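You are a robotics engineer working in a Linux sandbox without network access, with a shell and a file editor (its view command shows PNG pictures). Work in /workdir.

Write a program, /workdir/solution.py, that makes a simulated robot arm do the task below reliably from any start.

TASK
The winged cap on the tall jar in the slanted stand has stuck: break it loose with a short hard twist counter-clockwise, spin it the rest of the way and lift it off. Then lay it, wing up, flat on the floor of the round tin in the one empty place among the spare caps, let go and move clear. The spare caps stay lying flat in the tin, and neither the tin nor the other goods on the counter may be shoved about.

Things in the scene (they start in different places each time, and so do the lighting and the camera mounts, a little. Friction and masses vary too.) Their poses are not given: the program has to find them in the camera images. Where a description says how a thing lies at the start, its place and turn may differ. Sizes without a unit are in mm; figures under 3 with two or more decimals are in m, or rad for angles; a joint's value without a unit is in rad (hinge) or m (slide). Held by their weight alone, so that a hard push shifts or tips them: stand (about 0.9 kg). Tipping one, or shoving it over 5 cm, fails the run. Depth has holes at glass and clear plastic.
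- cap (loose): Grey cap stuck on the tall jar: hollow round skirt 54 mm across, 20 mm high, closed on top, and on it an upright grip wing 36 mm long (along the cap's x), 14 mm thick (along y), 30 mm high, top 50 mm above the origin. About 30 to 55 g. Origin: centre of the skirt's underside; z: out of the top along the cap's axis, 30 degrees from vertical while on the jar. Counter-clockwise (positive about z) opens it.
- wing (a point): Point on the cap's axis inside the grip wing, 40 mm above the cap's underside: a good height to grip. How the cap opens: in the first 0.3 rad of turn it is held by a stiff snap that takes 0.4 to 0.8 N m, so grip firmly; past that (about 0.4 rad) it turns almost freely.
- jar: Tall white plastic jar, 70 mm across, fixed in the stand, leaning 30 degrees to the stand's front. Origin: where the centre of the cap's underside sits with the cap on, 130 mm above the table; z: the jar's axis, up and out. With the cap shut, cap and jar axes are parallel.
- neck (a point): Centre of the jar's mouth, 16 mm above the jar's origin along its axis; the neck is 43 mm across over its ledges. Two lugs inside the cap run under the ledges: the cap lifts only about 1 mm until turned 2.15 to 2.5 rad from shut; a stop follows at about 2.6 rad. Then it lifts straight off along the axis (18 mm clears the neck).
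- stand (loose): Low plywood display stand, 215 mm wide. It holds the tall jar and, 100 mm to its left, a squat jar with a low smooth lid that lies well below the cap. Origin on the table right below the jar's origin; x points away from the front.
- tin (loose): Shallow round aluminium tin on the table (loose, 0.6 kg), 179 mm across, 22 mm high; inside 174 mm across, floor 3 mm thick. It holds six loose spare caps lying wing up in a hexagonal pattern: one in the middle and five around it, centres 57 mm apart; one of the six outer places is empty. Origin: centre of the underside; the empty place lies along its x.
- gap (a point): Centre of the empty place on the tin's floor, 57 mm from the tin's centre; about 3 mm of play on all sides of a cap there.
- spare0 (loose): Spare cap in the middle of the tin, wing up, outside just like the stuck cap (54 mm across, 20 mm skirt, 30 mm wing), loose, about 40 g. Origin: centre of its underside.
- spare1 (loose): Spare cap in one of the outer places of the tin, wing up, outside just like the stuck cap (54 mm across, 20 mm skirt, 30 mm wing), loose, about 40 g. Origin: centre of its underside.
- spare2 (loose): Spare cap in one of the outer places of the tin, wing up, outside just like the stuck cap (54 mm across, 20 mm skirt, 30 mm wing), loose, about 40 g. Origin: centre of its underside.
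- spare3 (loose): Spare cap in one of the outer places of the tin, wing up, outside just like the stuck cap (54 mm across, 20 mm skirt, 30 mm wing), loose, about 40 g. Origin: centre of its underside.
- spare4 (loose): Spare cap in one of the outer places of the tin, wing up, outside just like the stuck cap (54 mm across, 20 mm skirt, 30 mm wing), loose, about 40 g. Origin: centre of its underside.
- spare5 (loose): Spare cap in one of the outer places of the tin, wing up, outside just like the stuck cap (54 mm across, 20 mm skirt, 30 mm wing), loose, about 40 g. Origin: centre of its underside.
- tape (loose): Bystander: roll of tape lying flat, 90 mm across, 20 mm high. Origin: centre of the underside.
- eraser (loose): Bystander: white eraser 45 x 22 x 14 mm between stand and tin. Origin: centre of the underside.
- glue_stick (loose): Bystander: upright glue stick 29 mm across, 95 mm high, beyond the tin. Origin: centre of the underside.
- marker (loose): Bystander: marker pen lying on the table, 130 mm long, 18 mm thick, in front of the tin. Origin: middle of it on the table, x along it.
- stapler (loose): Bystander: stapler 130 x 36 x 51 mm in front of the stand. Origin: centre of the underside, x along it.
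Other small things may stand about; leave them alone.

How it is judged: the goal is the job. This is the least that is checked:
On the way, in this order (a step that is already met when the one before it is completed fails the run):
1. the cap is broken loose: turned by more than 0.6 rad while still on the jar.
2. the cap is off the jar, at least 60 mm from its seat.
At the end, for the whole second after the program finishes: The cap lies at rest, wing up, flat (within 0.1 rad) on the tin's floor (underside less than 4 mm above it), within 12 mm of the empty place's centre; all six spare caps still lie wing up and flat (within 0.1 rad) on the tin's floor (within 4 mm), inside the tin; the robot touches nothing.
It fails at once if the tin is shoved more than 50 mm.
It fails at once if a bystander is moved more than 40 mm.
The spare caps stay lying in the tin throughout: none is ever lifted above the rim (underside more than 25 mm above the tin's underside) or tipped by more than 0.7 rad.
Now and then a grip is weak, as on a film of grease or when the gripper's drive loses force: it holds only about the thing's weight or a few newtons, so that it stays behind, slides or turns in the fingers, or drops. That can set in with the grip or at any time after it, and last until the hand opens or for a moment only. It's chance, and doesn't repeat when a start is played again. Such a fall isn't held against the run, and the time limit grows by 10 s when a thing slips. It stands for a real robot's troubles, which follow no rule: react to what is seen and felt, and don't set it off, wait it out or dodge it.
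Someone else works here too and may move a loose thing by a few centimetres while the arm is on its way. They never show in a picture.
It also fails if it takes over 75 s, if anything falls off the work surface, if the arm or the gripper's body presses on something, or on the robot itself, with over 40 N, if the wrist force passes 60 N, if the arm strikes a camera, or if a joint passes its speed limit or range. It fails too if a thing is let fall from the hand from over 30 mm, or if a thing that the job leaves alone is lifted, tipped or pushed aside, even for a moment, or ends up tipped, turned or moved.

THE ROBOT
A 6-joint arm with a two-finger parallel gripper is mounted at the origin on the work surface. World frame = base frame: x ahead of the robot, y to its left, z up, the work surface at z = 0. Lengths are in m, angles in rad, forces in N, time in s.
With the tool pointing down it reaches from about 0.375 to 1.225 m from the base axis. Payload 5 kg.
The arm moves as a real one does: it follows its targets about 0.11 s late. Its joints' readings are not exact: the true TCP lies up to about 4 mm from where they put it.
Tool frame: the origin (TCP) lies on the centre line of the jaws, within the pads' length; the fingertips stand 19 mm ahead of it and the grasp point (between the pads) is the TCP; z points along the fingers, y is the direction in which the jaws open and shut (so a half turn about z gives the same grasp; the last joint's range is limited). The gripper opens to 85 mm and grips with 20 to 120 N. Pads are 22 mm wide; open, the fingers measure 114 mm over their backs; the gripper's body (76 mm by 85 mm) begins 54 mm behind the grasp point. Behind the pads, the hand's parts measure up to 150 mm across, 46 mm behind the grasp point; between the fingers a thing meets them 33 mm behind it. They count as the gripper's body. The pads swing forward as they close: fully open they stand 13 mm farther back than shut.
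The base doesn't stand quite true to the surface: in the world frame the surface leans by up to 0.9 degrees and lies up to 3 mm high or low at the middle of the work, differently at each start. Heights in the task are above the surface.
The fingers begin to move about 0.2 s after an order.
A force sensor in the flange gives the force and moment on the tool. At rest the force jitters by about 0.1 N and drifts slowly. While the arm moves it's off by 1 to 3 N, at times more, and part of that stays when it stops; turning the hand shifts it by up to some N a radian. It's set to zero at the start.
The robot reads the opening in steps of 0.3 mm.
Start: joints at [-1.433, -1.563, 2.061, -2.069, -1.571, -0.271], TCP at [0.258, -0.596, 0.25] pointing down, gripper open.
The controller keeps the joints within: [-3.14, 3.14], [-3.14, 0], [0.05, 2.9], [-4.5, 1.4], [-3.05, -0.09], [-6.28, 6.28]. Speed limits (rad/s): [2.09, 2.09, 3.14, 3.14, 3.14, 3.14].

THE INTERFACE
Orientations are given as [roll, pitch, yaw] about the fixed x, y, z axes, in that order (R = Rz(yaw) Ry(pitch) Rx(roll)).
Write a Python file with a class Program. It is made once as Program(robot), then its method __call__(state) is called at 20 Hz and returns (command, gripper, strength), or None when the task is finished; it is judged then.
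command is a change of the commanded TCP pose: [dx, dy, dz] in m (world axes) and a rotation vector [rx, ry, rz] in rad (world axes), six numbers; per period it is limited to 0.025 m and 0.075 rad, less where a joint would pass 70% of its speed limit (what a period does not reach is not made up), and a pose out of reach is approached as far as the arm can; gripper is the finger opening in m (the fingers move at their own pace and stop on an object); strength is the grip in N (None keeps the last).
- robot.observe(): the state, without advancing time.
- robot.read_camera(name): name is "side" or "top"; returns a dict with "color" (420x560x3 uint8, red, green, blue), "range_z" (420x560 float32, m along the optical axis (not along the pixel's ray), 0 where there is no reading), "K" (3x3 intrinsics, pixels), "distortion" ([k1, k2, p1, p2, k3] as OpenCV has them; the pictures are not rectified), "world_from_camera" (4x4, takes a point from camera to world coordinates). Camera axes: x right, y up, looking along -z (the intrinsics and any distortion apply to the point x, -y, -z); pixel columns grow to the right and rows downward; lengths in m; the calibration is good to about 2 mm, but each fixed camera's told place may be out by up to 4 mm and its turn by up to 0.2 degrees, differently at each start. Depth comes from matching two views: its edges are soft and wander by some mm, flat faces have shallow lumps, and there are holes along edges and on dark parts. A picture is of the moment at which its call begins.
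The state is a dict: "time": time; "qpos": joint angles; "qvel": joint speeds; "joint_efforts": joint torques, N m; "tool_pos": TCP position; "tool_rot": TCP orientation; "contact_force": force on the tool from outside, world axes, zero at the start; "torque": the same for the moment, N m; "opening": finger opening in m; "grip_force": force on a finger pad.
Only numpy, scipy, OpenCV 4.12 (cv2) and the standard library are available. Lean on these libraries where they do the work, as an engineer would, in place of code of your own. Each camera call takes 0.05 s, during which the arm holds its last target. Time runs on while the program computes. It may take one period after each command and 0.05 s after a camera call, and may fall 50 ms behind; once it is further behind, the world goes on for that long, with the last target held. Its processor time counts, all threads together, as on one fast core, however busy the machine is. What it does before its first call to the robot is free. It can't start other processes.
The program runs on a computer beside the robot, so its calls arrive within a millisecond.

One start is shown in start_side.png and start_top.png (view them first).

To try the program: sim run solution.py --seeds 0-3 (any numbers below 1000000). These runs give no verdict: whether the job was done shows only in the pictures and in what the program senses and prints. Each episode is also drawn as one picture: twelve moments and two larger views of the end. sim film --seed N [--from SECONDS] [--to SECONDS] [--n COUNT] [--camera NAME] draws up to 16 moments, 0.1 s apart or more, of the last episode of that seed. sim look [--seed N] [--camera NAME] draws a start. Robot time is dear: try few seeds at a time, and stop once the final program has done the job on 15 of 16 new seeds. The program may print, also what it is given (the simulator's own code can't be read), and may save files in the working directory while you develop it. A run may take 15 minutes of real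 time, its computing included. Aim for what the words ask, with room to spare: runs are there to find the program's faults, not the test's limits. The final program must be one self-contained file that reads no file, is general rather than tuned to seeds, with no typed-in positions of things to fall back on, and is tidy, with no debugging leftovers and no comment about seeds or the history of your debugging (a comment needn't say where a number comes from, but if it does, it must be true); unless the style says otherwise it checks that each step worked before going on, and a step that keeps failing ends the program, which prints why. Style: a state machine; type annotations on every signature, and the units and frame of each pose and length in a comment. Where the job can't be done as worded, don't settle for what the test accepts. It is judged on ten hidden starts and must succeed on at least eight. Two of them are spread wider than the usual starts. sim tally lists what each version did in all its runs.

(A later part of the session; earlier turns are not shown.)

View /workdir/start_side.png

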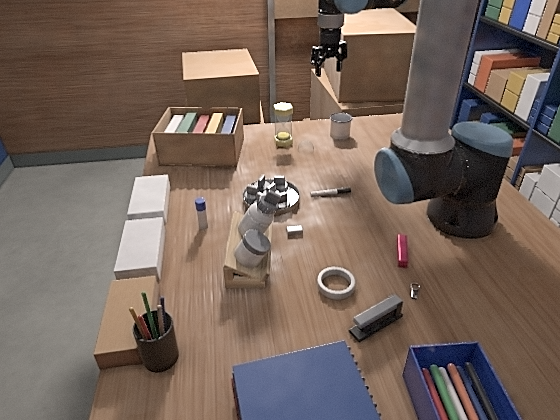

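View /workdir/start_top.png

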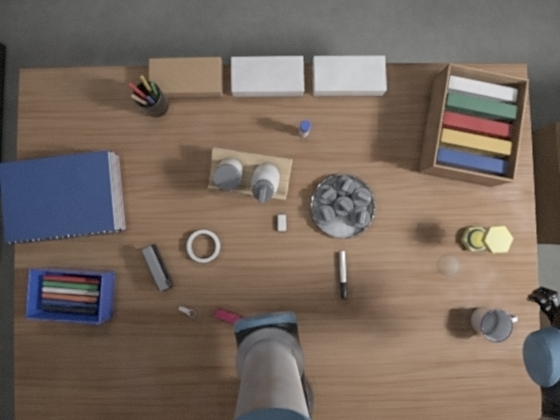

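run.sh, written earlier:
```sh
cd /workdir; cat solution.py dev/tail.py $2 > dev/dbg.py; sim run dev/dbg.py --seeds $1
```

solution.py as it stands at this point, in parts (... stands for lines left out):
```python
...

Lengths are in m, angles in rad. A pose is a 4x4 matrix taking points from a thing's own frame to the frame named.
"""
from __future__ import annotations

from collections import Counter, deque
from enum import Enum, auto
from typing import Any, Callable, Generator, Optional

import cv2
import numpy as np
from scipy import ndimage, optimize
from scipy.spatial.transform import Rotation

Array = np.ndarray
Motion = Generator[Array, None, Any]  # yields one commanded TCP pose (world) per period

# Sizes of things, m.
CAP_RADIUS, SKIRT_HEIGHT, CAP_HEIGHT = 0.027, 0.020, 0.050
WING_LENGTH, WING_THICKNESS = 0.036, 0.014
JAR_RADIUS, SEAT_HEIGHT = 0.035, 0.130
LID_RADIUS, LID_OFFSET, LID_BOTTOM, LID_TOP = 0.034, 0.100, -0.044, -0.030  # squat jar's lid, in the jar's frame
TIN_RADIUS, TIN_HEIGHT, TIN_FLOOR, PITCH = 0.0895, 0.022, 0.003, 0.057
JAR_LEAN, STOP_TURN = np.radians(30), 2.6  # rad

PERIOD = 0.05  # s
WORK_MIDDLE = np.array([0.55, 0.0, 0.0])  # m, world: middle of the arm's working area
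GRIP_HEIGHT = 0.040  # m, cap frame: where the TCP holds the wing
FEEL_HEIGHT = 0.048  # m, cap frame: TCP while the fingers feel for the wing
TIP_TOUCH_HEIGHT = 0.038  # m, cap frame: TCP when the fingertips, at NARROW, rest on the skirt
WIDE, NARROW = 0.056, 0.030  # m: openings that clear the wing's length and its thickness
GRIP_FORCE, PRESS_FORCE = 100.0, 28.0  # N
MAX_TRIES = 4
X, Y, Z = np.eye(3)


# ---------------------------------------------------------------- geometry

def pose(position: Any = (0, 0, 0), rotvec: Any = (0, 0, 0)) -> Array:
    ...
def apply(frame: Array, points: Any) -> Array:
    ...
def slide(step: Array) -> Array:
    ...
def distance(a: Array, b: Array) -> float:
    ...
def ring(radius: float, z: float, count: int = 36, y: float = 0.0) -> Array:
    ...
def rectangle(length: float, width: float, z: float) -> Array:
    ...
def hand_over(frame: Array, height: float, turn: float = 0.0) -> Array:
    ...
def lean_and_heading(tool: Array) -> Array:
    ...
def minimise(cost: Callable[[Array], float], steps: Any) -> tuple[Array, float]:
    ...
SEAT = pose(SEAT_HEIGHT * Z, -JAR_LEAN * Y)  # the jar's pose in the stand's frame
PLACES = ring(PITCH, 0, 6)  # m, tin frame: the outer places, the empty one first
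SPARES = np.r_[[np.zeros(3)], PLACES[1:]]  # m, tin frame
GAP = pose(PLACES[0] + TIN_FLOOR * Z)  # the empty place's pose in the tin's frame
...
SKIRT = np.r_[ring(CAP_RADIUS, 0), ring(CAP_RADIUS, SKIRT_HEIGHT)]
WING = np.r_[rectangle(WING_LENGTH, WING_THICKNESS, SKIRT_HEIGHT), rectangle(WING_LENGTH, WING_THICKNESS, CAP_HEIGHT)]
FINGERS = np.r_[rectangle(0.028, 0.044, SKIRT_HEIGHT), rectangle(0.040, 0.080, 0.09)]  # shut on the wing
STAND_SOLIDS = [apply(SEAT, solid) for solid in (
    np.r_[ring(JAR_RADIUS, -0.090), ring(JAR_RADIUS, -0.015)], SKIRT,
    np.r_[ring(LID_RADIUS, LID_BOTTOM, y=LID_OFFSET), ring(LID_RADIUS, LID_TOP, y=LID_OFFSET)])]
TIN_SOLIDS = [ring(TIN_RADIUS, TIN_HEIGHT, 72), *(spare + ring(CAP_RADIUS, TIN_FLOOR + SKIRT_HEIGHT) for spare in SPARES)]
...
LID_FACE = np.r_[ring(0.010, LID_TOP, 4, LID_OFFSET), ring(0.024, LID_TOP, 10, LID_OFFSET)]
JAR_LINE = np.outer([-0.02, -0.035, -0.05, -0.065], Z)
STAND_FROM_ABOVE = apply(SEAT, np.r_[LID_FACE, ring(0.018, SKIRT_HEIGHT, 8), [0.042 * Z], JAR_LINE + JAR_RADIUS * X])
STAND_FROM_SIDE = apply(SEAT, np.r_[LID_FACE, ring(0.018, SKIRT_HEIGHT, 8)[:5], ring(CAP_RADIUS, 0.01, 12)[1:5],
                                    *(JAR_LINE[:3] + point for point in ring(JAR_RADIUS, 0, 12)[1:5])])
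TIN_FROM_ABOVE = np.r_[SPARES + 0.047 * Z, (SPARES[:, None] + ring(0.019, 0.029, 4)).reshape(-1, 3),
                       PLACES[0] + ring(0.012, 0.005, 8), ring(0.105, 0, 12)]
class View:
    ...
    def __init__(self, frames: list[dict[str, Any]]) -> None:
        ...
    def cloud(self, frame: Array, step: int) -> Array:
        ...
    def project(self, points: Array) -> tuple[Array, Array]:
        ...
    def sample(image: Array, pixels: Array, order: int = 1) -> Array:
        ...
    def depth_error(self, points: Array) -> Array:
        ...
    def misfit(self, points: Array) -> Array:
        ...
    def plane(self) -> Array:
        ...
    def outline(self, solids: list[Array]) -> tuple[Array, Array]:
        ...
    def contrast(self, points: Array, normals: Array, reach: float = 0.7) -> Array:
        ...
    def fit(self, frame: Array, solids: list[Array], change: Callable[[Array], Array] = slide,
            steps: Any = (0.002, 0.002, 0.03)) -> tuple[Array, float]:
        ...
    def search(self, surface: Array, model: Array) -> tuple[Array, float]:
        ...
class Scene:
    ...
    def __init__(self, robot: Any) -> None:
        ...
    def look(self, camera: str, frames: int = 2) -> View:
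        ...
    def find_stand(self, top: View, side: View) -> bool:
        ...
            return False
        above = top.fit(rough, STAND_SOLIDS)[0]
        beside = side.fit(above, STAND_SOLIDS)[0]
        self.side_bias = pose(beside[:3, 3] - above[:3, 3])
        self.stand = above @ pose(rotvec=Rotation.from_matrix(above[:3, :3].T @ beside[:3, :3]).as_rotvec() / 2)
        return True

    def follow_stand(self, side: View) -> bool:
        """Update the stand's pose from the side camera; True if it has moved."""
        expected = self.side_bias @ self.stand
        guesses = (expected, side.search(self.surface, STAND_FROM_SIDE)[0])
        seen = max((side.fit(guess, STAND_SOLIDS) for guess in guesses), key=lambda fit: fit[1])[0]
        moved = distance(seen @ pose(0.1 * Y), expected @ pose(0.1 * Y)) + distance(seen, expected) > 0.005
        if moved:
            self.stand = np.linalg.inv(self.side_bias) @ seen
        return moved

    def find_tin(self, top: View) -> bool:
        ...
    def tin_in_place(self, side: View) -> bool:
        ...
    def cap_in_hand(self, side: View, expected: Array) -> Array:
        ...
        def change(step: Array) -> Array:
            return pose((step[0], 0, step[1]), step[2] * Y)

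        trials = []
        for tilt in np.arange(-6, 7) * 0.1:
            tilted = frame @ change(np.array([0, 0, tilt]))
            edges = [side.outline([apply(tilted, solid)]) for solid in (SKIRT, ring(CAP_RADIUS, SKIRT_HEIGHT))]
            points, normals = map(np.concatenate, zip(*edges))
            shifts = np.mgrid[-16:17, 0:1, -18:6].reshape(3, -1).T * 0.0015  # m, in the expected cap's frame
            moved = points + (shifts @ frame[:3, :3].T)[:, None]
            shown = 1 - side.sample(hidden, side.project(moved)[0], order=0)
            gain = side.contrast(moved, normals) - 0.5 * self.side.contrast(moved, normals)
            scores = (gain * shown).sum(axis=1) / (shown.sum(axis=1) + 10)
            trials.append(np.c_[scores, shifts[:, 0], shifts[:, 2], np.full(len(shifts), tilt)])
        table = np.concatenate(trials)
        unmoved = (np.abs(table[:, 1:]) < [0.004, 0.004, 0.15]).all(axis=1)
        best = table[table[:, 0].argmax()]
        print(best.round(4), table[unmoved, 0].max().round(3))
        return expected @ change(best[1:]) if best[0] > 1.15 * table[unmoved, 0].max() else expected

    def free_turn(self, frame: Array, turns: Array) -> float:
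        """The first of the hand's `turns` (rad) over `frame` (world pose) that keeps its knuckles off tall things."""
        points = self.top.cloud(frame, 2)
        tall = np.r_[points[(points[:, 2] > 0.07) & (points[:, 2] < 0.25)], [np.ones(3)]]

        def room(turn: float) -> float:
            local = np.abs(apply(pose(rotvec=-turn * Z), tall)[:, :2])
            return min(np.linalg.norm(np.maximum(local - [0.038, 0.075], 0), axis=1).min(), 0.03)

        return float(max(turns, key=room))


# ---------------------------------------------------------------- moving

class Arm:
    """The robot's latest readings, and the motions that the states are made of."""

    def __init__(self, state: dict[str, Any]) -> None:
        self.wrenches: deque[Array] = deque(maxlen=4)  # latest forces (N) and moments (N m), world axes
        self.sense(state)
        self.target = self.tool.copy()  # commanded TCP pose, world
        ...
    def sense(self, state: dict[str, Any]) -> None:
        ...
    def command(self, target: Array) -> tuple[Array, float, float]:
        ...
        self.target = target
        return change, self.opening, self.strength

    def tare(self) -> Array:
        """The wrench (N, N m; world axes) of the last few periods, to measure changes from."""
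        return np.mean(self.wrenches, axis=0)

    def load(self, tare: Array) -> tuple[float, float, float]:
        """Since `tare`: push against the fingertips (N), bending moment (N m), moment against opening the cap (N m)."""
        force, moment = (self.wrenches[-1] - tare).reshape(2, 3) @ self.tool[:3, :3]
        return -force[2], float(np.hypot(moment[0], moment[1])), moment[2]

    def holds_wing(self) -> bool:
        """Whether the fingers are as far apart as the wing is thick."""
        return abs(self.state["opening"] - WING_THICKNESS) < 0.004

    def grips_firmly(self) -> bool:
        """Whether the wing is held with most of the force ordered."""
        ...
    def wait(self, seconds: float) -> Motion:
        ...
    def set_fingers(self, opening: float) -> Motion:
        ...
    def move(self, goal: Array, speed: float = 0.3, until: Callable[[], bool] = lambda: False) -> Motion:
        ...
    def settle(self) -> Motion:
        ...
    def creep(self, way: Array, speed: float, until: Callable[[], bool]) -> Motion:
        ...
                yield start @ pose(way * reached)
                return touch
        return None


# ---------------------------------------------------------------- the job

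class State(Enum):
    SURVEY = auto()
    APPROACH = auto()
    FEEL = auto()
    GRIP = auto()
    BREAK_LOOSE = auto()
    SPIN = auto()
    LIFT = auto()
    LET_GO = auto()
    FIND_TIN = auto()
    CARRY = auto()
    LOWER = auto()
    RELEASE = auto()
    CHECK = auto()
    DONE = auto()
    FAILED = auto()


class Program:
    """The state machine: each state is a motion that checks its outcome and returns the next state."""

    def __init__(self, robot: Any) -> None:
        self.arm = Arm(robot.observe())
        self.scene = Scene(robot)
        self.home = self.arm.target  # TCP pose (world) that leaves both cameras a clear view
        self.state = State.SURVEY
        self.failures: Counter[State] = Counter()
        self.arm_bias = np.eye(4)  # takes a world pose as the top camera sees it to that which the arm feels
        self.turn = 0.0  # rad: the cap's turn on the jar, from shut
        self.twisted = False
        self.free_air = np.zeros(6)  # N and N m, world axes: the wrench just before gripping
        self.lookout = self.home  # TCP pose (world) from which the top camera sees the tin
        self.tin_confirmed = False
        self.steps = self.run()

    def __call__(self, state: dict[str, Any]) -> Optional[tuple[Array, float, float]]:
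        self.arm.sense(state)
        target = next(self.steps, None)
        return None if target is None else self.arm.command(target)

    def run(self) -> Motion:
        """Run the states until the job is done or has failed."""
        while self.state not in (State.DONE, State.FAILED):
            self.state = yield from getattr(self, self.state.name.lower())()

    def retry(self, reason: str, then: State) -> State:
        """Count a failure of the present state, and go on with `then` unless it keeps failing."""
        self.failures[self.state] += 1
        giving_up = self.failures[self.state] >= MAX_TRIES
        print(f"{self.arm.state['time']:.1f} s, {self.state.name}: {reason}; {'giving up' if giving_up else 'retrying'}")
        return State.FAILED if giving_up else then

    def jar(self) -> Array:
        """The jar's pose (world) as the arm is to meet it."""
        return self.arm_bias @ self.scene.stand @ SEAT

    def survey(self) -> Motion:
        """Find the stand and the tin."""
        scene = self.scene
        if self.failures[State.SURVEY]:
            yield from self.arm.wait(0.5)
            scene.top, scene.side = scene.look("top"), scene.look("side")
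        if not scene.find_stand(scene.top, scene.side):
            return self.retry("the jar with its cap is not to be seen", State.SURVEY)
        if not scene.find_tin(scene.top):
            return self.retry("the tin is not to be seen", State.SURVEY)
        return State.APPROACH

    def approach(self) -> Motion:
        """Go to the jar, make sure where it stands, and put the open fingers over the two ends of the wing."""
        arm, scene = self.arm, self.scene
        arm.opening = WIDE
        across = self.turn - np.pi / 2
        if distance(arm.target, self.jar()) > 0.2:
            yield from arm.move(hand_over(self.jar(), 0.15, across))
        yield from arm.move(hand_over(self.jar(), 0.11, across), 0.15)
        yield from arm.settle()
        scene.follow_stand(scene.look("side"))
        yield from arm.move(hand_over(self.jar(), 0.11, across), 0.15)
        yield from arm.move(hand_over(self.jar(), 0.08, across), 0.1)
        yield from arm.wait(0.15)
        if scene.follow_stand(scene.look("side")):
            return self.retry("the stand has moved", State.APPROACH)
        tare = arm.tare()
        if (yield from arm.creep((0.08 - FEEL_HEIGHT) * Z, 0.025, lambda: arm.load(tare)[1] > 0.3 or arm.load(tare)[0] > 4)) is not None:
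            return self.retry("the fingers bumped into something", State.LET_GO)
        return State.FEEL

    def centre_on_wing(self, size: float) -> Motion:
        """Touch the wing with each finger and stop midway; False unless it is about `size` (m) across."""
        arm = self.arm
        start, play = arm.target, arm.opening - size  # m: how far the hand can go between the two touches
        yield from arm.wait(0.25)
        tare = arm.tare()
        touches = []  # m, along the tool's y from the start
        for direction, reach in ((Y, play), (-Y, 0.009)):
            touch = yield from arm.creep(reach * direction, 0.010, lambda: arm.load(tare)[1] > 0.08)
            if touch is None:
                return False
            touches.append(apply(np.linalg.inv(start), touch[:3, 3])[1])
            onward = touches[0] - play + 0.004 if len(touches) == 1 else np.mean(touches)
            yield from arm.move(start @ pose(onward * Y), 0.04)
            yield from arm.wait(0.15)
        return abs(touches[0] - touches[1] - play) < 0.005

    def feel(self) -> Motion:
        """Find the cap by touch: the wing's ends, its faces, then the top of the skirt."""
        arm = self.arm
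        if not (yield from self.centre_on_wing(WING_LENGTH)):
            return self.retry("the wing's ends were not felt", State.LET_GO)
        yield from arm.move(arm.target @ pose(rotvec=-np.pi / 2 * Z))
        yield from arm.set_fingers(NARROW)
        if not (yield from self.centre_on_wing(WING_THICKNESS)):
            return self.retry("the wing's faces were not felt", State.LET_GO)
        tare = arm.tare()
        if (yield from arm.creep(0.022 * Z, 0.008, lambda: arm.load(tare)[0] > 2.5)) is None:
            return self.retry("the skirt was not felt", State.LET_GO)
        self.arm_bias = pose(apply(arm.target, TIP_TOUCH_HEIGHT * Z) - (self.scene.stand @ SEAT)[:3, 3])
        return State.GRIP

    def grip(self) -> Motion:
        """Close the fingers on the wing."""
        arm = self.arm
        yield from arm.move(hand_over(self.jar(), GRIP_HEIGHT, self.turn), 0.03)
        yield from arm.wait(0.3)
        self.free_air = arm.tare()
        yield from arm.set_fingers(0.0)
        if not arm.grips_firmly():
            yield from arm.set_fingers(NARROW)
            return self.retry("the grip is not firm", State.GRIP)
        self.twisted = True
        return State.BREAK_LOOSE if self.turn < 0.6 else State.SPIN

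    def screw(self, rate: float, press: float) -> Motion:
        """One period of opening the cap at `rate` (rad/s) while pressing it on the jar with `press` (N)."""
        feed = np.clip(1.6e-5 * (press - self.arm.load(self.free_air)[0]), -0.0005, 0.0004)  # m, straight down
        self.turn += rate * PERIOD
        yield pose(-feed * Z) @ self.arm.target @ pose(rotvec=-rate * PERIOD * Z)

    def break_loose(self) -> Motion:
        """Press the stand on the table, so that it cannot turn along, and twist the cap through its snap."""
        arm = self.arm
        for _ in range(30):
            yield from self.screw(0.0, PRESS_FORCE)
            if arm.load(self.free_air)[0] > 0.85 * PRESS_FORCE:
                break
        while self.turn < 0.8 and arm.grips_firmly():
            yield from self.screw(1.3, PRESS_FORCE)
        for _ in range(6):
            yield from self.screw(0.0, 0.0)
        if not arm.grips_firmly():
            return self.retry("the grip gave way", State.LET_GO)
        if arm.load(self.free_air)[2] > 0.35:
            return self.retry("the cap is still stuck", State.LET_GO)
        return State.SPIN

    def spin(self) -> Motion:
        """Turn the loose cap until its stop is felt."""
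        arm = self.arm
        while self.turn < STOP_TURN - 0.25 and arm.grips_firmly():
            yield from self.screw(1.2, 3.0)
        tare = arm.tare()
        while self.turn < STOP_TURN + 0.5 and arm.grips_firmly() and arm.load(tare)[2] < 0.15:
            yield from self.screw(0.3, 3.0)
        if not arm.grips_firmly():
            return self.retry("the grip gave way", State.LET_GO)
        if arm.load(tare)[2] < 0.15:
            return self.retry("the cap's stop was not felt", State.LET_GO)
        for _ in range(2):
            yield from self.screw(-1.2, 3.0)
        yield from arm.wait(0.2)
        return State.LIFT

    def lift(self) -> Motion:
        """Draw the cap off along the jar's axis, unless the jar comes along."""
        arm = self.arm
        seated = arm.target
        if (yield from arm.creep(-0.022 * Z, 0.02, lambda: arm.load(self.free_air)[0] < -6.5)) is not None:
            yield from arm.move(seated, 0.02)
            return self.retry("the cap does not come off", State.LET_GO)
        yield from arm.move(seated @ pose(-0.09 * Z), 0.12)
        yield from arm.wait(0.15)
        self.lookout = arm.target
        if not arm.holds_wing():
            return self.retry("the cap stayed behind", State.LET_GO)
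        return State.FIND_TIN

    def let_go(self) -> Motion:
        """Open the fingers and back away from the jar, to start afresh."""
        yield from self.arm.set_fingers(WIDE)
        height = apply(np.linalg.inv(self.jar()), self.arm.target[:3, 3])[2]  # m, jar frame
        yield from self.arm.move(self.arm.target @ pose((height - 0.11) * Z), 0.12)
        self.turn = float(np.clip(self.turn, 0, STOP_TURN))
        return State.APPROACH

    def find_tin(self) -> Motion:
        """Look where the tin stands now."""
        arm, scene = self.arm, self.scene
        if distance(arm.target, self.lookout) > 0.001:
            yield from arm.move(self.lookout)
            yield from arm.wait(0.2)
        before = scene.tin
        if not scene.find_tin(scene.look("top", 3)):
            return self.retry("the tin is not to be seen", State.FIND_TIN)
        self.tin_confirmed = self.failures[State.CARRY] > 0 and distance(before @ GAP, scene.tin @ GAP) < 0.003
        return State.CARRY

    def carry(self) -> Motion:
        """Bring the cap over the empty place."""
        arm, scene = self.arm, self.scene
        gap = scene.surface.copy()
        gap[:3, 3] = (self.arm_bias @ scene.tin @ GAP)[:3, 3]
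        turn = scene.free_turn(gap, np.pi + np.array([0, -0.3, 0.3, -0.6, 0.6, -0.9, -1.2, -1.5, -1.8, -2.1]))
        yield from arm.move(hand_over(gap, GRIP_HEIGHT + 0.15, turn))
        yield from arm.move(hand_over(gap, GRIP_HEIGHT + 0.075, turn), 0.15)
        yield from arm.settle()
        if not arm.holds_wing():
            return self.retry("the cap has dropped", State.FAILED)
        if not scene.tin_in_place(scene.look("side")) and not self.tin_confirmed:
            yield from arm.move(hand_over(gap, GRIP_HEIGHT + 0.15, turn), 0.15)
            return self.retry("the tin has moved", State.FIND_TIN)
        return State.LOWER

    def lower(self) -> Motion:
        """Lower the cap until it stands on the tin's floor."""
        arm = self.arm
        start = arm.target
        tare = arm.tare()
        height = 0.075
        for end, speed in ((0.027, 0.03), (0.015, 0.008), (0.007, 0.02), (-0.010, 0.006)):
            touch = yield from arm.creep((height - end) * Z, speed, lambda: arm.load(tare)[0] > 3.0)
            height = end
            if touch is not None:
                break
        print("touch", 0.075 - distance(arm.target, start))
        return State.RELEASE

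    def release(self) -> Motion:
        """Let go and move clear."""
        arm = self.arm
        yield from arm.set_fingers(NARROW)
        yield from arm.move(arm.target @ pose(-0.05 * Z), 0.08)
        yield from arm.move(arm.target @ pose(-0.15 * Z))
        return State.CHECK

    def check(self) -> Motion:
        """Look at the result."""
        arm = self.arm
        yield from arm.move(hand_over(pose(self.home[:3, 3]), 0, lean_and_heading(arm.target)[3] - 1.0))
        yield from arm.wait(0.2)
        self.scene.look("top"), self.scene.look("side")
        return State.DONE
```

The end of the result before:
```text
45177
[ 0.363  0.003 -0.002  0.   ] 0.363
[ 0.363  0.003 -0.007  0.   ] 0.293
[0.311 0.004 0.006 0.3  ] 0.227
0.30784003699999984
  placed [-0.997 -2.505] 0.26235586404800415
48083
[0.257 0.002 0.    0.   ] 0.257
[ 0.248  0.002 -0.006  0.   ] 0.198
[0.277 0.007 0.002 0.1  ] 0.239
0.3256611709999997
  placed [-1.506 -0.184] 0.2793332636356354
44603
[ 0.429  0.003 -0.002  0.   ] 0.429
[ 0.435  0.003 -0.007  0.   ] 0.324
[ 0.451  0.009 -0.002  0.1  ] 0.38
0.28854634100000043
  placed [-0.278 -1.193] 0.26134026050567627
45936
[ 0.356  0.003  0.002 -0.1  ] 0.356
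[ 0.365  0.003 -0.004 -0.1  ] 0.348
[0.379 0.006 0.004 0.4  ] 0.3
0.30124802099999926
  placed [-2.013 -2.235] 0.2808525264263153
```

```bash
cd /workdir; python3 - <<'E'
s=open('solution.py').read()
a=s.index("            trials.append(np.c_[scores");b=s.index("    def free_turn")
s=s[:a]+'''            trials.append(np.c_[scores * (1 - 0.4 * abs(tilt)), shifts[:, 0], shifts[:, 2], np.full(len(shifts), tilt)])
        table = np.concatenate(trials)  # score, slide along the wing (m), slide up (m), tilt (rad)
        near = table[(np.abs(table[:, 1:]) < [0.005, 0.004, 0.05]).all(axis=1)]
        best, best_near = table[table[:, 0].argmax()], near[near[:, 0].argmax()]
        return expected @ change(best[1:] if best[0] > 1.15 * best_near[0] else best_near[1:] * [0.6, 0, 0])

    def cap_on_jar(self, side: View) -> bool:
        """Whether there is a wing over the jar's mouth."""
        wing = apply(self.side_bias @ self.stand @ SEAT, np.r_[ring(0.004, 0.028, 6), ring(0.004, 0.034, 6)])
        return bool((np.abs(side.depth_error(wing)) < 0.035).mean() > 0.4)

    def loose_cap(self, top: View, near: Array) -> Optional[Array]:
        """World pose, taken as upright, of the grey ridge nearest `near` (m, world) that was not there at the start."""
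        points = top.cloud(self.surface, 1)
        points = points[(points[:, 2] > 0.030) & (points[:, 2] < 0.115)]
        world = apply(self.surface, points)
        in_tin = apply(np.linalg.inv(self.tin), world)
        spare = (np.linalg.norm(in_tin[:, None, :2] - SPARES[:, :2], axis=2).min(axis=1) < 0.028) & (in_tin[:, 2] < 0.06)
        new = (self.top.depth_error(world) > 0.015) | (np.linalg.norm(in_tin[:, :2], axis=1) < TIN_RADIUS)
        stand = (np.abs(apply(np.linalg.inv(self.stand), world)[:, :2] - [0.04, 0.045]) < [0.065, 0.115]).all(axis=1)
        grey = np.abs(top.sample(top.warmth, top.project(world)[0])) < 0.35
        points = points[new & grey & ~spare & ~stand]
        if len(points) < 20:
            return None
        labels = hierarchy.fclusterdata(points[:, :2], 0.006, criterion="distance")
        blobs = [blob for blob in (points[labels == label] for label in np.unique(labels))
                 if 20 <= len(blob) <= 450 and blob[:, 2].max() > 0.04]
        if not blobs:
            return None
        blob = min(blobs, key=lambda blob: np.linalg.norm(apply(self.surface, blob.mean(axis=0))[:2] - near[:2]))
        crest = np.percentile(blob[:, 2], 90)  # m, over the surface
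        ridge = blob[blob[:, 2] > crest - 0.012, :2]
        along = np.linalg.eigh(np.cov(ridge.T))[1][:, 1]
        return self.surface @ pose((*ridge.mean(axis=0), crest - WING_CREST), np.arctan2(along[1], along[0]) * Z)

'''+s[b:]
s=s.replace("from scipy.spatial","from scipy.cluster import hierarchy\nfrom scipy.spatial")
s=s.replace("PERIOD = 0.05","WING_CREST = 0.047  # m, cap frame: the wing's top as the soft depth pictures show it\n\nPERIOD = 0.05")
s=s.replace('''    def follow_stand(self, side: View) -> bool:
        """Update the stand's pose from the side camera; True if it has moved."""''','''    def follow_stand(self, side: View) -> float:
        """Update the stand's pose if the side camera shows that it has moved; returns how far (m)."""''')
s=s.replace('''        moved = distance(seen @ pose(0.1 * Y), expected @ pose(0.1 * Y)) + distance(seen, expected) > 0.005
        if moved:
''','''        moved = max(distance(seen, expected), distance(seen @ pose(LID_OFFSET * Y), expected @ pose(LID_OFFSET * Y)))
        if moved > 0.0025:
''')
s=s[:s.index("class State(Enum)")]+'''class State(Enum):
    SURVEY = auto()
    APPROACH = auto()
    FEEL = auto()
    GRIP = auto()
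    BREAK_LOOSE = auto()
    SPIN = auto()
    LIFT = auto()
    FIND_TIN = auto()
    CARRY = auto()
    LOWER = auto()
    RELEASE = auto()
    CHECK = auto()
    REGRIP = auto()
    BACK_OFF = auto()
    PICK_UP = auto()
    DONE = auto()
    FAILED = auto()


class Program:
    """The state machine: each state is a motion that checks its outcome and returns the next state."""

    def __init__(self, robot: Any) -> None:
        self.arm = Arm(robot.observe())
        self.scene = Scene(robot)
        self.state = State.SURVEY
        self.failures: Counter[State] = Counter()
        self.home = self.arm.tool[:3, 3]  # m, world: a TCP position that leaves both cameras a clear view
        self.lookout = self.arm.tool  # TCP pose (world), with the cap in hand, that leaves the tin in view
        self.arm_bias = np.eye(4)  # takes a world pose as the top camera sees it to that which the arm feels
        self.seat = np.eye(4)  # the jar's pose (world) as the arm feels it
        self.turn = 0.0  # rad: the cap's turn on the jar, from shut
        self.gripped = False  # whether the cap has been gripped yet
        self.free_air = np.zeros(6)  # N and N m, world axes: the wrench just before gripping
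        self.tin_confirmed = False  # whether the top camera has found the tin in the same place twice
        self.slack = 0.0  # m: how far the cap has slid out of the fingers
        self.last_held = np.zeros(3)  # m, world: where the cap left the hand
        self.loose = np.eye(4)  # pose (world) of the cap where it lies astray
        self.steps = self.run()

    def __call__(self, state: dict[str, Any]) -> Optional[tuple[Array, float, float]]:
        self.arm.sense(state)
        target = next(self.steps, None)
        return None if target is None else self.arm.command(target)

    def run(self) -> Motion:
        """Run the states until the job is done or has failed."""
        while self.state not in (State.DONE, State.FAILED):
            self.state = yield from getattr(self, self.state.name.lower())()

    def retry(self, reason: str, then: State) -> State:
        """Count a failure of the present state, and go on with `then` unless it keeps failing."""
        self.failures[self.state] += 1
        if self.failures[self.state] >= MAX_TRIES:
            then = State.FAILED
        print(f"{self.arm.state['time']:.1f} s, {self.state.name}: {reason} -> {then.name}")
        return then

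    def jar(self) -> Array:
        """The jar's pose (world) where the arm should meet it, going by the cameras."""
        return self.arm_bias @ self.scene.stand @ SEAT

    def survey(self) -> Motion:
        """Find the stand and the tin."""
        scene = self.scene
        if self.failures[State.SURVEY]:
            yield from self.arm.wait(0.5)
            scene.top, scene.side = scene.look("top"), scene.look("side")
        if not scene.find_stand(scene.top, scene.side):
            return self.retry("the jar with its cap is not to be seen", State.SURVEY)
        if not scene.find_tin(scene.top):
            return self.retry("the tin is not to be seen", State.SURVEY)
        return State.APPROACH

    def approach(self) -> Motion:
        """Go to the jar, make sure where it stands, and put the open fingers over the two ends of the wing."""
        arm, scene = self.arm, self.scene
        arm.opening = WIDE
        across = self.turn - np.pi / 2
        if distance(arm.target, self.jar()) > 0.2:
            yield from arm.move(hand_over(self.jar(), 0.15, across))
        yield from arm.move(hand_over(self.jar(), 0.11, across), 0.15)
        yield from arm.settle()
        if scene.follow_stand(scene.look("side")) > 0.01:
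            yield from arm.move(hand_over(self.jar(), 0.11, across), 0.15)
        yield from arm.move(hand_over(self.jar(), 0.08, across), 0.1)
        yield from arm.wait(0.15)
        if scene.follow_stand(scene.look("side")) > 0.005:
            return self.retry("the stand has moved", State.APPROACH)
        tare = arm.tare()
        bump = yield from arm.creep((0.08 - FEEL_HEIGHT) * Z, 0.025,
                                    lambda: arm.load(tare).bend > 0.3 or arm.load(tare).push > 4)
        if bump is not None:
            return self.retry("the fingers bumped into something", State.BACK_OFF)
        return State.FEEL

    def centre_on_wing(self, size: float) -> Motion:
        """Touch the wing with each finger and stop midway; False unless it is about `size` (m) across."""
        arm = self.arm
        start, play = arm.target, arm.opening - size  # m: how far the hand can go between the two touches
        yield from arm.wait(0.25)
        tare = arm.tare()
        touches = []  # m, along the tool's y from the start
        for way in (1.3 * play * Y, -0.014 * Y):
            touch = yield from arm.creep(way, 0.010, lambda: arm.load(tare).bend > 0.08)
            if touch is None:
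                return False
            touches.append(apply(np.linalg.inv(start), touch[:3, 3])[1])
            onward = touches[0] - play + 0.004 if len(touches) == 1 else np.mean(touches)
            yield from arm.move(start @ pose(onward * Y), 0.04)
            yield from arm.wait(0.15)
        return abs(touches[0] - touches[1] - play) < 0.009

    def feel(self) -> Motion:
        """Find the cap by touch: the wing's ends, its faces, then the top of the skirt."""
        arm = self.arm
        if not (yield from self.centre_on_wing(WING_LENGTH)):
            return self.retry("the wing's ends were not felt", State.BACK_OFF)
        yield from arm.move(arm.target @ pose(rotvec=-np.pi / 2 * Z))
        yield from arm.set_fingers(NARROW)
        if not (yield from self.centre_on_wing(WING_THICKNESS)):
            return self.retry("the wing's faces were not felt", State.BACK_OFF)
        tare = arm.tare()
        if (yield from arm.creep(0.022 * Z, 0.008, lambda: arm.load(tare).push > 2.5)) is None:
            return self.retry("the skirt was not felt", State.BACK_OFF)
        self.seat = self.scene.stand @ SEAT
        error = apply(arm.target, TIP_TOUCH_HEIGHT * Z) - self.seat[:3, 3]  # m, world
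        self.seat[:3, 3] += error
        if not self.gripped:  # once loose, the cap has play on the neck
            self.arm_bias = pose(error)
        return State.GRIP

    def grip(self) -> Motion:
        """Close the fingers on the wing."""
        arm = self.arm
        yield from arm.move(hand_over(self.seat, GRIP_HEIGHT, self.turn), 0.03)
        yield from arm.wait(0.3)
        self.free_air = arm.tare()
        yield from arm.set_fingers(0.0)
        self.gripped = True
        if arm.is_empty():
            return self.retry("the fingers missed the wing", State.BACK_OFF)
        if not arm.grips_firmly():
            return self.retry("the grip is not firm", State.REGRIP)
        return State.BREAK_LOOSE if self.turn < 0.6 else State.SPIN

    def screw(self, rate: float, press: float) -> Motion:
        """One period of opening the cap at `rate` (rad/s) while pressing it on the jar with `press` (N)."""
        feed = np.clip(1.6e-5 * (press - self.arm.load(self.free_air).push), -0.0005, 0.0004)  # m, straight down
        self.turn += rate * PERIOD
        yield pose(-feed * Z) @ self.arm.target @ pose(rotvec=-rate * PERIOD * Z)

    def break_loose(self) -> Motion:
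        """Press the stand on the table, so that it cannot turn along, and twist the cap through its snap."""
        arm = self.arm
        for _ in range(20):
            yield from self.screw(0.0, PRESS_FORCE)
            if arm.load(self.free_air).push > 0.75 * PRESS_FORCE or not arm.grips_firmly():
                break
        while self.turn < 0.8 and arm.grips_firmly():
            yield from self.screw(1.3, PRESS_FORCE)
        for _ in range(6):
            yield from self.screw(0.0, 0.0)
        if not arm.grips_firmly():
            return self.retry("the grip gave way", State.REGRIP)
        if arm.load(self.free_air).twist > 0.4:
            self.turn = 0.0
            return self.retry("the cap is still stuck", State.BACK_OFF)
        return State.SPIN

    def spin(self) -> Motion:
        """Turn the loose cap until its stop is felt, then a little back so that the lugs do not rub on it."""
        arm = self.arm
        while self.turn < STOP_TURN - 0.25 and arm.grips_firmly() and arm.load(self.free_air).twist < 0.6:
            yield from self.screw(1.2, 3.0)
        tare = arm.tare()
        while self.turn < STOP_TURN + 0.45 and arm.grips_firmly() and arm.load(tare).twist < 0.15:
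            yield from self.screw(0.3, 3.0)
        if not arm.grips_firmly():
            return self.retry("the grip gave way", State.REGRIP)
        for _ in range(2):
            yield from self.screw(-1.2, 3.0)
        yield from arm.wait(0.2)
        return State.LIFT

    def lift(self) -> Motion:
        """Draw the cap off along the jar's axis, unless the jar comes along or the grip fails."""
        arm = self.arm
        seated = arm.target
        halt = yield from arm.creep(-0.022 * Z, 0.02,
                                    lambda: arm.load(self.free_air).push < -6.5 or not arm.grips_firmly())
        if halt is not None:
            tare = self.free_air
            yield from arm.creep(apply(np.linalg.inv(arm.target), seated[:3, 3]), 0.015, lambda: arm.load(tare).push > 5)
            if arm.grips_firmly():
                return self.retry("the cap does not come off", State.SPIN)
            return self.retry("the grip gave way", State.REGRIP)
        yield from arm.move(seated @ pose(-0.09 * Z), 0.12)
        yield from arm.wait(0.15)
        self.lookout = arm.target
        if arm.is_empty():
            self.last_held = arm.tool[:3, 3]
            on_jar = self.scene.cap_on_jar(self.scene.look("side"))
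            return self.retry("the cap slid out of the fingers", State.APPROACH if on_jar else State.CHECK)
        return State.FIND_TIN

    def regrip(self) -> Motion:
        """Open the fingers where they are, for a fresh grip on the cap."""
        arm = self.arm
        yield from arm.wait(0.15)
        self.turn -= np.arctan(max(arm.state["opening"] - WING_THICKNESS, 0) / PAD_WIDTH)  # a wing askew parts the pads
        if self.turn < 0.25:  # the snap pulls the cap shut again
            self.turn = 0.0
        yield from arm.set_fingers(NARROW + 0.008)
        return State.GRIP

    def back_off(self) -> Motion:
        """Open the fingers and back away from the jar, to start afresh."""
        yield from self.arm.set_fingers(WIDE)
        height = apply(np.linalg.inv(self.jar()), self.arm.target[:3, 3])[2]  # m, jar frame
        yield from self.arm.move(self.arm.target @ pose((height - 0.11) * Z), 0.12)
        if self.gripped and not self.scene.cap_on_jar(self.scene.look("side")):
            self.last_held = self.arm.tool[:3, 3]
            return self.retry("the cap is no longer on the jar", State.CHECK)
        return State.APPROACH

    def find_tin(self) -> Motion:
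        """Look where the tin stands now."""
        arm, scene = self.arm, self.scene
        if distance(arm.target, self.lookout) > 0.001:
            yield from arm.move(self.lookout)
            yield from arm.wait(0.2)
        before = scene.tin
        if not scene.find_tin(scene.look("top")):
            return self.retry("the tin is not to be seen", State.FIND_TIN)
        self.tin_confirmed = self.failures[State.CARRY] > 0 and distance(before @ GAP, scene.tin @ GAP) < 0.003
        return State.CARRY

    def dropped(self) -> State:
        """Note where the cap left the hand, and go and look for it."""
        self.last_held = self.arm.tool[:3, 3]
        return self.retry("the cap has dropped", State.CHECK)

    def carry(self) -> Motion:
        """Bring the cap upright over the empty place, allowing for how it sits in the fingers."""
        arm, scene = self.arm, self.scene
        gap = scene.surface.copy()
        gap[:3, 3] = (self.arm_bias @ scene.tin @ GAP)[:3, 3]
        # At a turn of pi the wing lies broadside to the side camera, which can then see it slide or tilt.
        turn = scene.free_turn(gap, np.pi + np.array([0, -0.3, 0.3, -0.6, 0.6, -0.9, -1.2, -1.5, -1.8, -2.1]))
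        high = hand_over(gap, GRIP_HEIGHT + CARRY_HEIGHT, turn)
        if (yield from arm.move(high, until=arm.is_empty)):
            return self.dropped()
        yield from arm.settle()
        expected = np.linalg.inv(self.arm_bias) @ hand_over(arm.tool, GRIP_HEIGHT)
        shift = np.linalg.inv(expected) @ scene.cap_in_hand(scene.look("side"), expected)  # cap frame
        self.slack = max(0.0, -shift[2, 3])
        hover = gap @ pose(HOVER_HEIGHT * Z, turn * Z)  # the cap's pose, world
        yield from arm.move(hand_over(hover @ np.linalg.inv(shift), GRIP_HEIGHT), 0.15, arm.is_empty)
        yield from arm.wait(0.2)
        if arm.is_empty():
            return self.dropped()
        if not self.tin_confirmed and not scene.tin_in_place(scene.look("side")):
            yield from arm.move(high, 0.15)
            return self.retry("the tin has moved", State.FIND_TIN)
        return State.LOWER

    def lower(self) -> Motion:
        """Lower the cap to the tin's floor; if it lands on the rim or a neighbour, try a little to the side."""
        arm = self.arm
        hover = arm.target
        tin = self.scene.tin
        offsets = np.r_[[np.zeros(3)], -ring(0.004, 0, 6)[[0, 1, 5, 3, 2, 4]], -ring(0.008, 0, 6)]  # m, tin frame

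        def height() -> float:
            """Of the cap's underside over the floor, m."""
            return HOVER_HEIGHT - (hover[:3, 3] - arm.target[:3, 3]) @ tin[:3, 2]

        def sink(to: float) -> Array:
            """The way (m, tool frame) down to a height (m)."""
            return (to - height()) * tin[:3, 2] @ hover[:3, :3]

        for offset in offsets:
            if offset.any():
                yield from arm.move(pose(tin[:3, :3] @ (offset + (height() + 0.003 - HOVER_HEIGHT) * Z)) @ hover, 0.03)
                yield from arm.wait(0.25)
            tare = arm.tare()
            touch = None
            for level, speed in ((0.027, 0.03), (0.015, 0.008), (0.007, 0.02), (-0.010 - self.slack, 0.006)):
                if touch is None and height() > level:
                    touch = yield from arm.creep(sink(level), speed, lambda: arm.load(tare).push > 3 or arm.is_empty())
            if arm.is_empty():
                return self.dropped()
            if touch is None or height() > 0.035:
                break
            if height() < 0.011:
                return State.RELEASE
            yield from arm.move(arm.target @ pose(sink(height() + 0.003)), 0.03)
        yield from arm.move(pose((CARRY_HEIGHT - height()) * Z) @ arm.target, 0.12)
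        return self.retry("the cap did not reach the tin's floor", State.FIND_TIN)

    def release(self) -> Motion:
        """Let go and rise clear of the wings."""
        arm = self.arm
        self.last_held = arm.tool[:3, 3]
        yield from arm.set_fingers(NARROW)
        if arm.state["opening"] < NARROW - 0.004:
            return self.retry("the fingers did not open", State.RELEASE)
        yield from arm.move(arm.target @ pose(-0.04 * Z), 0.08)
        return State.CHECK

    def check(self) -> Motion:
        """Move clear and look where the cap lies: in its place, or somewhere to be fetched from."""
        arm, scene = self.arm, self.scene
        yield from arm.move(pose(max(0.0, self.home[2] - arm.target[2, 3]) * Z) @ arm.target)
        yield from arm.move(hand_over(pose(self.home), 0, np.pi / 2), 0.4)
        yield from arm.wait(0.2)
        top, side = scene.look("top", 4), scene.look("side")
        scene.follow_stand(side)
        if scene.cap_on_jar(side):
            return self.retry("the cap is back on the jar", State.APPROACH)
        if top.misfit(apply(scene.tin, TIN_FROM_ABOVE[:30])) > 0.009 and not scene.find_tin(top):
            return self.retry("the spare caps are not to be seen in the tin", State.CHECK)
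        cap = scene.loose_cap(top, self.last_held)
        if cap is None:
            return self.retry("the cap is not to be seen", State.CHECK)
        error = apply(np.linalg.inv(scene.tin @ GAP), cap[:3, 3])  # m, tin frame
        print("check", error.round(4))
        if np.linalg.norm(error[:2]) < 0.010 and abs(error[2]) < 0.009:
            print("The cap lies in the empty place.")
            return State.DONE
        self.loose = cap
        return self.retry("the cap is not in its place", State.PICK_UP)

    def pick_up(self) -> Motion:
        """Take the stray cap by its wing."""
        arm, scene = self.arm, self.scene
        cap = self.arm_bias @ self.loose
        if np.cos(lean_and_heading(hand_over(cap, 0))[3] - np.pi / 2) < 0:
            cap = cap @ pose(rotvec=np.pi * Z)
        arm.opening = NARROW + 0.004
        yield from arm.move(hand_over(cap, self.home[2] - cap[2, 3]), 0.4)
        yield from arm.move(hand_over(cap, 0.08))
        yield from arm.settle()
        tare = arm.tare()
        for way, speed in ((0.028, 0.02), (0.022, 0.008)):
            if (yield from arm.creep(way * Z, speed, lambda: arm.load(tare).push > 2.5)) is not None:
                break
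        yield from arm.move(arm.target @ pose((TIP_TOUCH_HEIGHT - GRIP_HEIGHT) * Z), 0.03)
        yield from arm.set_fingers(0.0)
        if not arm.holds_wing():
            yield from arm.set_fingers(max(NARROW, arm.state["opening"] + 0.01))
            return self.retry("the fingers missed the wing", State.CHECK)
        yield from arm.move(arm.target @ pose(-0.03 * Z), 0.05)
        yield from arm.move(pose((GRIP_HEIGHT + CARRY_HEIGHT - arm.target[2, 3]) * Z) @ arm.target, 0.15)
        return self.dropped() if arm.is_empty() else State.CARRY
'''
s=s.replace("from typing import Any, Callable, Generator, Optional","from typing import Any, Callable, Generator, NamedTuple, Optional")
s=s.replace("class Arm:",'''class Load(NamedTuple):
    """A change of the wrench on the hand, in the tool's axes."""
    push: float  # N, against the fingertips
    bend: float  # N m, across the fingers: the most sensitive sign of a sideways touch
    twist: float  # N m, against opening the cap


class Arm:''')
s=s.replace('''tuple[float, float, float]:
        """Since `tare`: push against the fingertips (N), bending moment (N m), moment against opening the cap (N m)."""''','''Load:
        """The load that has come on the hand since `tare` (N, N m; world axes)."""''')
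s=s.replace("return -force[2], float(np.hypot(moment[0], moment[1])), moment[2]","return Load(-force[2], float(np.hypot(moment[0], moment[1])), moment[2])")
s=s.replace('''    def holds_wing(self)''','''    def is_empty(self) -> bool:
        """Whether the fingers have shut on nothing."""
        return self.state["opening"] < 0.006

    def holds_wing(self)''')
s=s.replace("GRIP_FORCE, PRESS","PAD_WIDTH = 0.022  # m\nCARRY_HEIGHT, HOVER_HEIGHT = 0.15, 0.075  # m: the cap's underside over the tin's floor, on the way and before lowering\nGRIP_FORCE, PRESS")
open('solution.py','w').write(s)
E
cat >> dev/tail.py <<'E'
_cih=Scene.cap_in_hand
def _c(s,side,e):
    g=_cih(s,side,e);d=np.linalg.inv(e)@g;print('   inhand',(d[:3,3]*1e3).round(1),round(d[0,2],2));return g
Scene.cap_in_hand=_c
_fs=Scene.follow_stand
def _f(s,side):
    m=_fs(s,side);print('   follow',round(m*1e3,1));return m
Scene.follow_stand=_f
E
sh dev/run.sh 5-9 | grep -v drawn
```

```text
seed 5: ran (37.78 s, 1.57 s of it while the program computed)
  peaks (forces smoothed over 0.04 s; joint_speed as a share of its limit): {'wrist_N': 27.3, 'joint_speed': 0.43}
  printed:
    id 45644
       follow 0.4
       follow 0.5
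       bias [-1.   2.7 -1.6]
       inhand [0. 0. 0.] 0.0
       follow 5.1
    check [ 0.0009  0.0005 -0.0045]
    The cap lies in the empty place.
    APPROACH@0.2 FEEL@7.0 GRIP@16.5 BREAK_LOOSE@17.4 SPIN@18.7 LIFT@21.5 CARRY@23.5 LOWER@27.3 RELEASE@32.1 CHECK@33.2 DONE@36.0
seed 6: ran (37.92 s, 1.47 s of it while the program computed)
  peaks (forces smoothed over 0.04 s; joint_speed as a share of its limit): {'wrist_N': 25.89, 'joint_speed': 0.41}
  printed:
    id 46215
       follow 0.3
       follow 0.4
       bias [-0.5  3.8 -0.8]
       inhand [1.8 0.  0. ] -0.0
       follow 6.4
    check [ 0.005   0.0034 -0.0039]
    The cap lies in the empty place.
    APPROACH@0.2 FEEL@6.8 GRIP@16.2 BREAK_LOOSE@17.1 SPIN@18.4 LIFT@21.2 CARRY@23.2 LOWER@27.3 RELEASE@32.3 CHECK@33.4 DONE@36.2
seed 7: ran (37.13 s, 1.57 s of it while the program computed)
  peaks (forces smoothed over 0.04 s; joint_speed as a share of its limit): {'wrist_N': 26.34, 'joint_speed': 0.41}
  printed:
    id 42977
       follow 0.8
       follow 0.4
       bias [0.7 4.  0.3]
       inhand [0. 0. 0.] 0.0
       follow 6.5
    check [ 0.0021  0.0014 -0.0032]
    The cap lies in the empty place.
    APPROACH@0.2 FEEL@6.8 GRIP@16.1 BREAK_LOOSE@17.0 SPIN@18.3 LIFT@21.1 CARRY@23.1 LOWER@26.7 RELEASE@31.5 CHECK@32.6 DONE@35.4
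seed 8: ran (37.57 s, 1.42 s of it while the program computed)
  peaks (forces smoothed over 0.04 s; joint_speed as a share of its limit): {'wrist_N': 28.73, 'joint_speed': 0.54}
  printed:
    id 45897
       follow 0.4
       follow 0.3
       bias [-0.1  4.8 -1.9]
       inhand [0.9 0.  0. ] -0.0
       follow 5.5
    check [-0.     -0.0028 -0.0017]
    The cap lies in the empty place.
    APPROACH@0.2 FEEL@6.6 GRIP@16.1 BREAK_LOOSE@16.9 SPIN@18.2 LIFT@21.0 CARRY@23.0 LOWER@26.9 RELEASE@31.9 CHECK@33.0 DONE@35.8
seed 9: ran (37.5 s, 1.55 s of it while the program computed)
  peaks (forces smoothed over 0.04 s; joint_speed as a share of its limit): {'wrist_N': 25.77, 'joint_speed': 0.41}
  printed:
    id 47850
       follow 0.3
       follow 0.2
       bias [-4.9  0.2  0.1]
       inhand [-0.9  0.   0. ] 0.0
       follow 4.6
    check [ 0.0033  0.0006 -0.0029]
    The cap lies in the empty place.
    APPROACH@0.2 FEEL@6.8 GRIP@16.6 BREAK_LOOSE@17.5 SPIN@18.8 LIFT@21.6 CARRY@23.6 LOWER@27.0 RELEASE@31.8 CHECK@32.9 DONE@35.7
5 run
```

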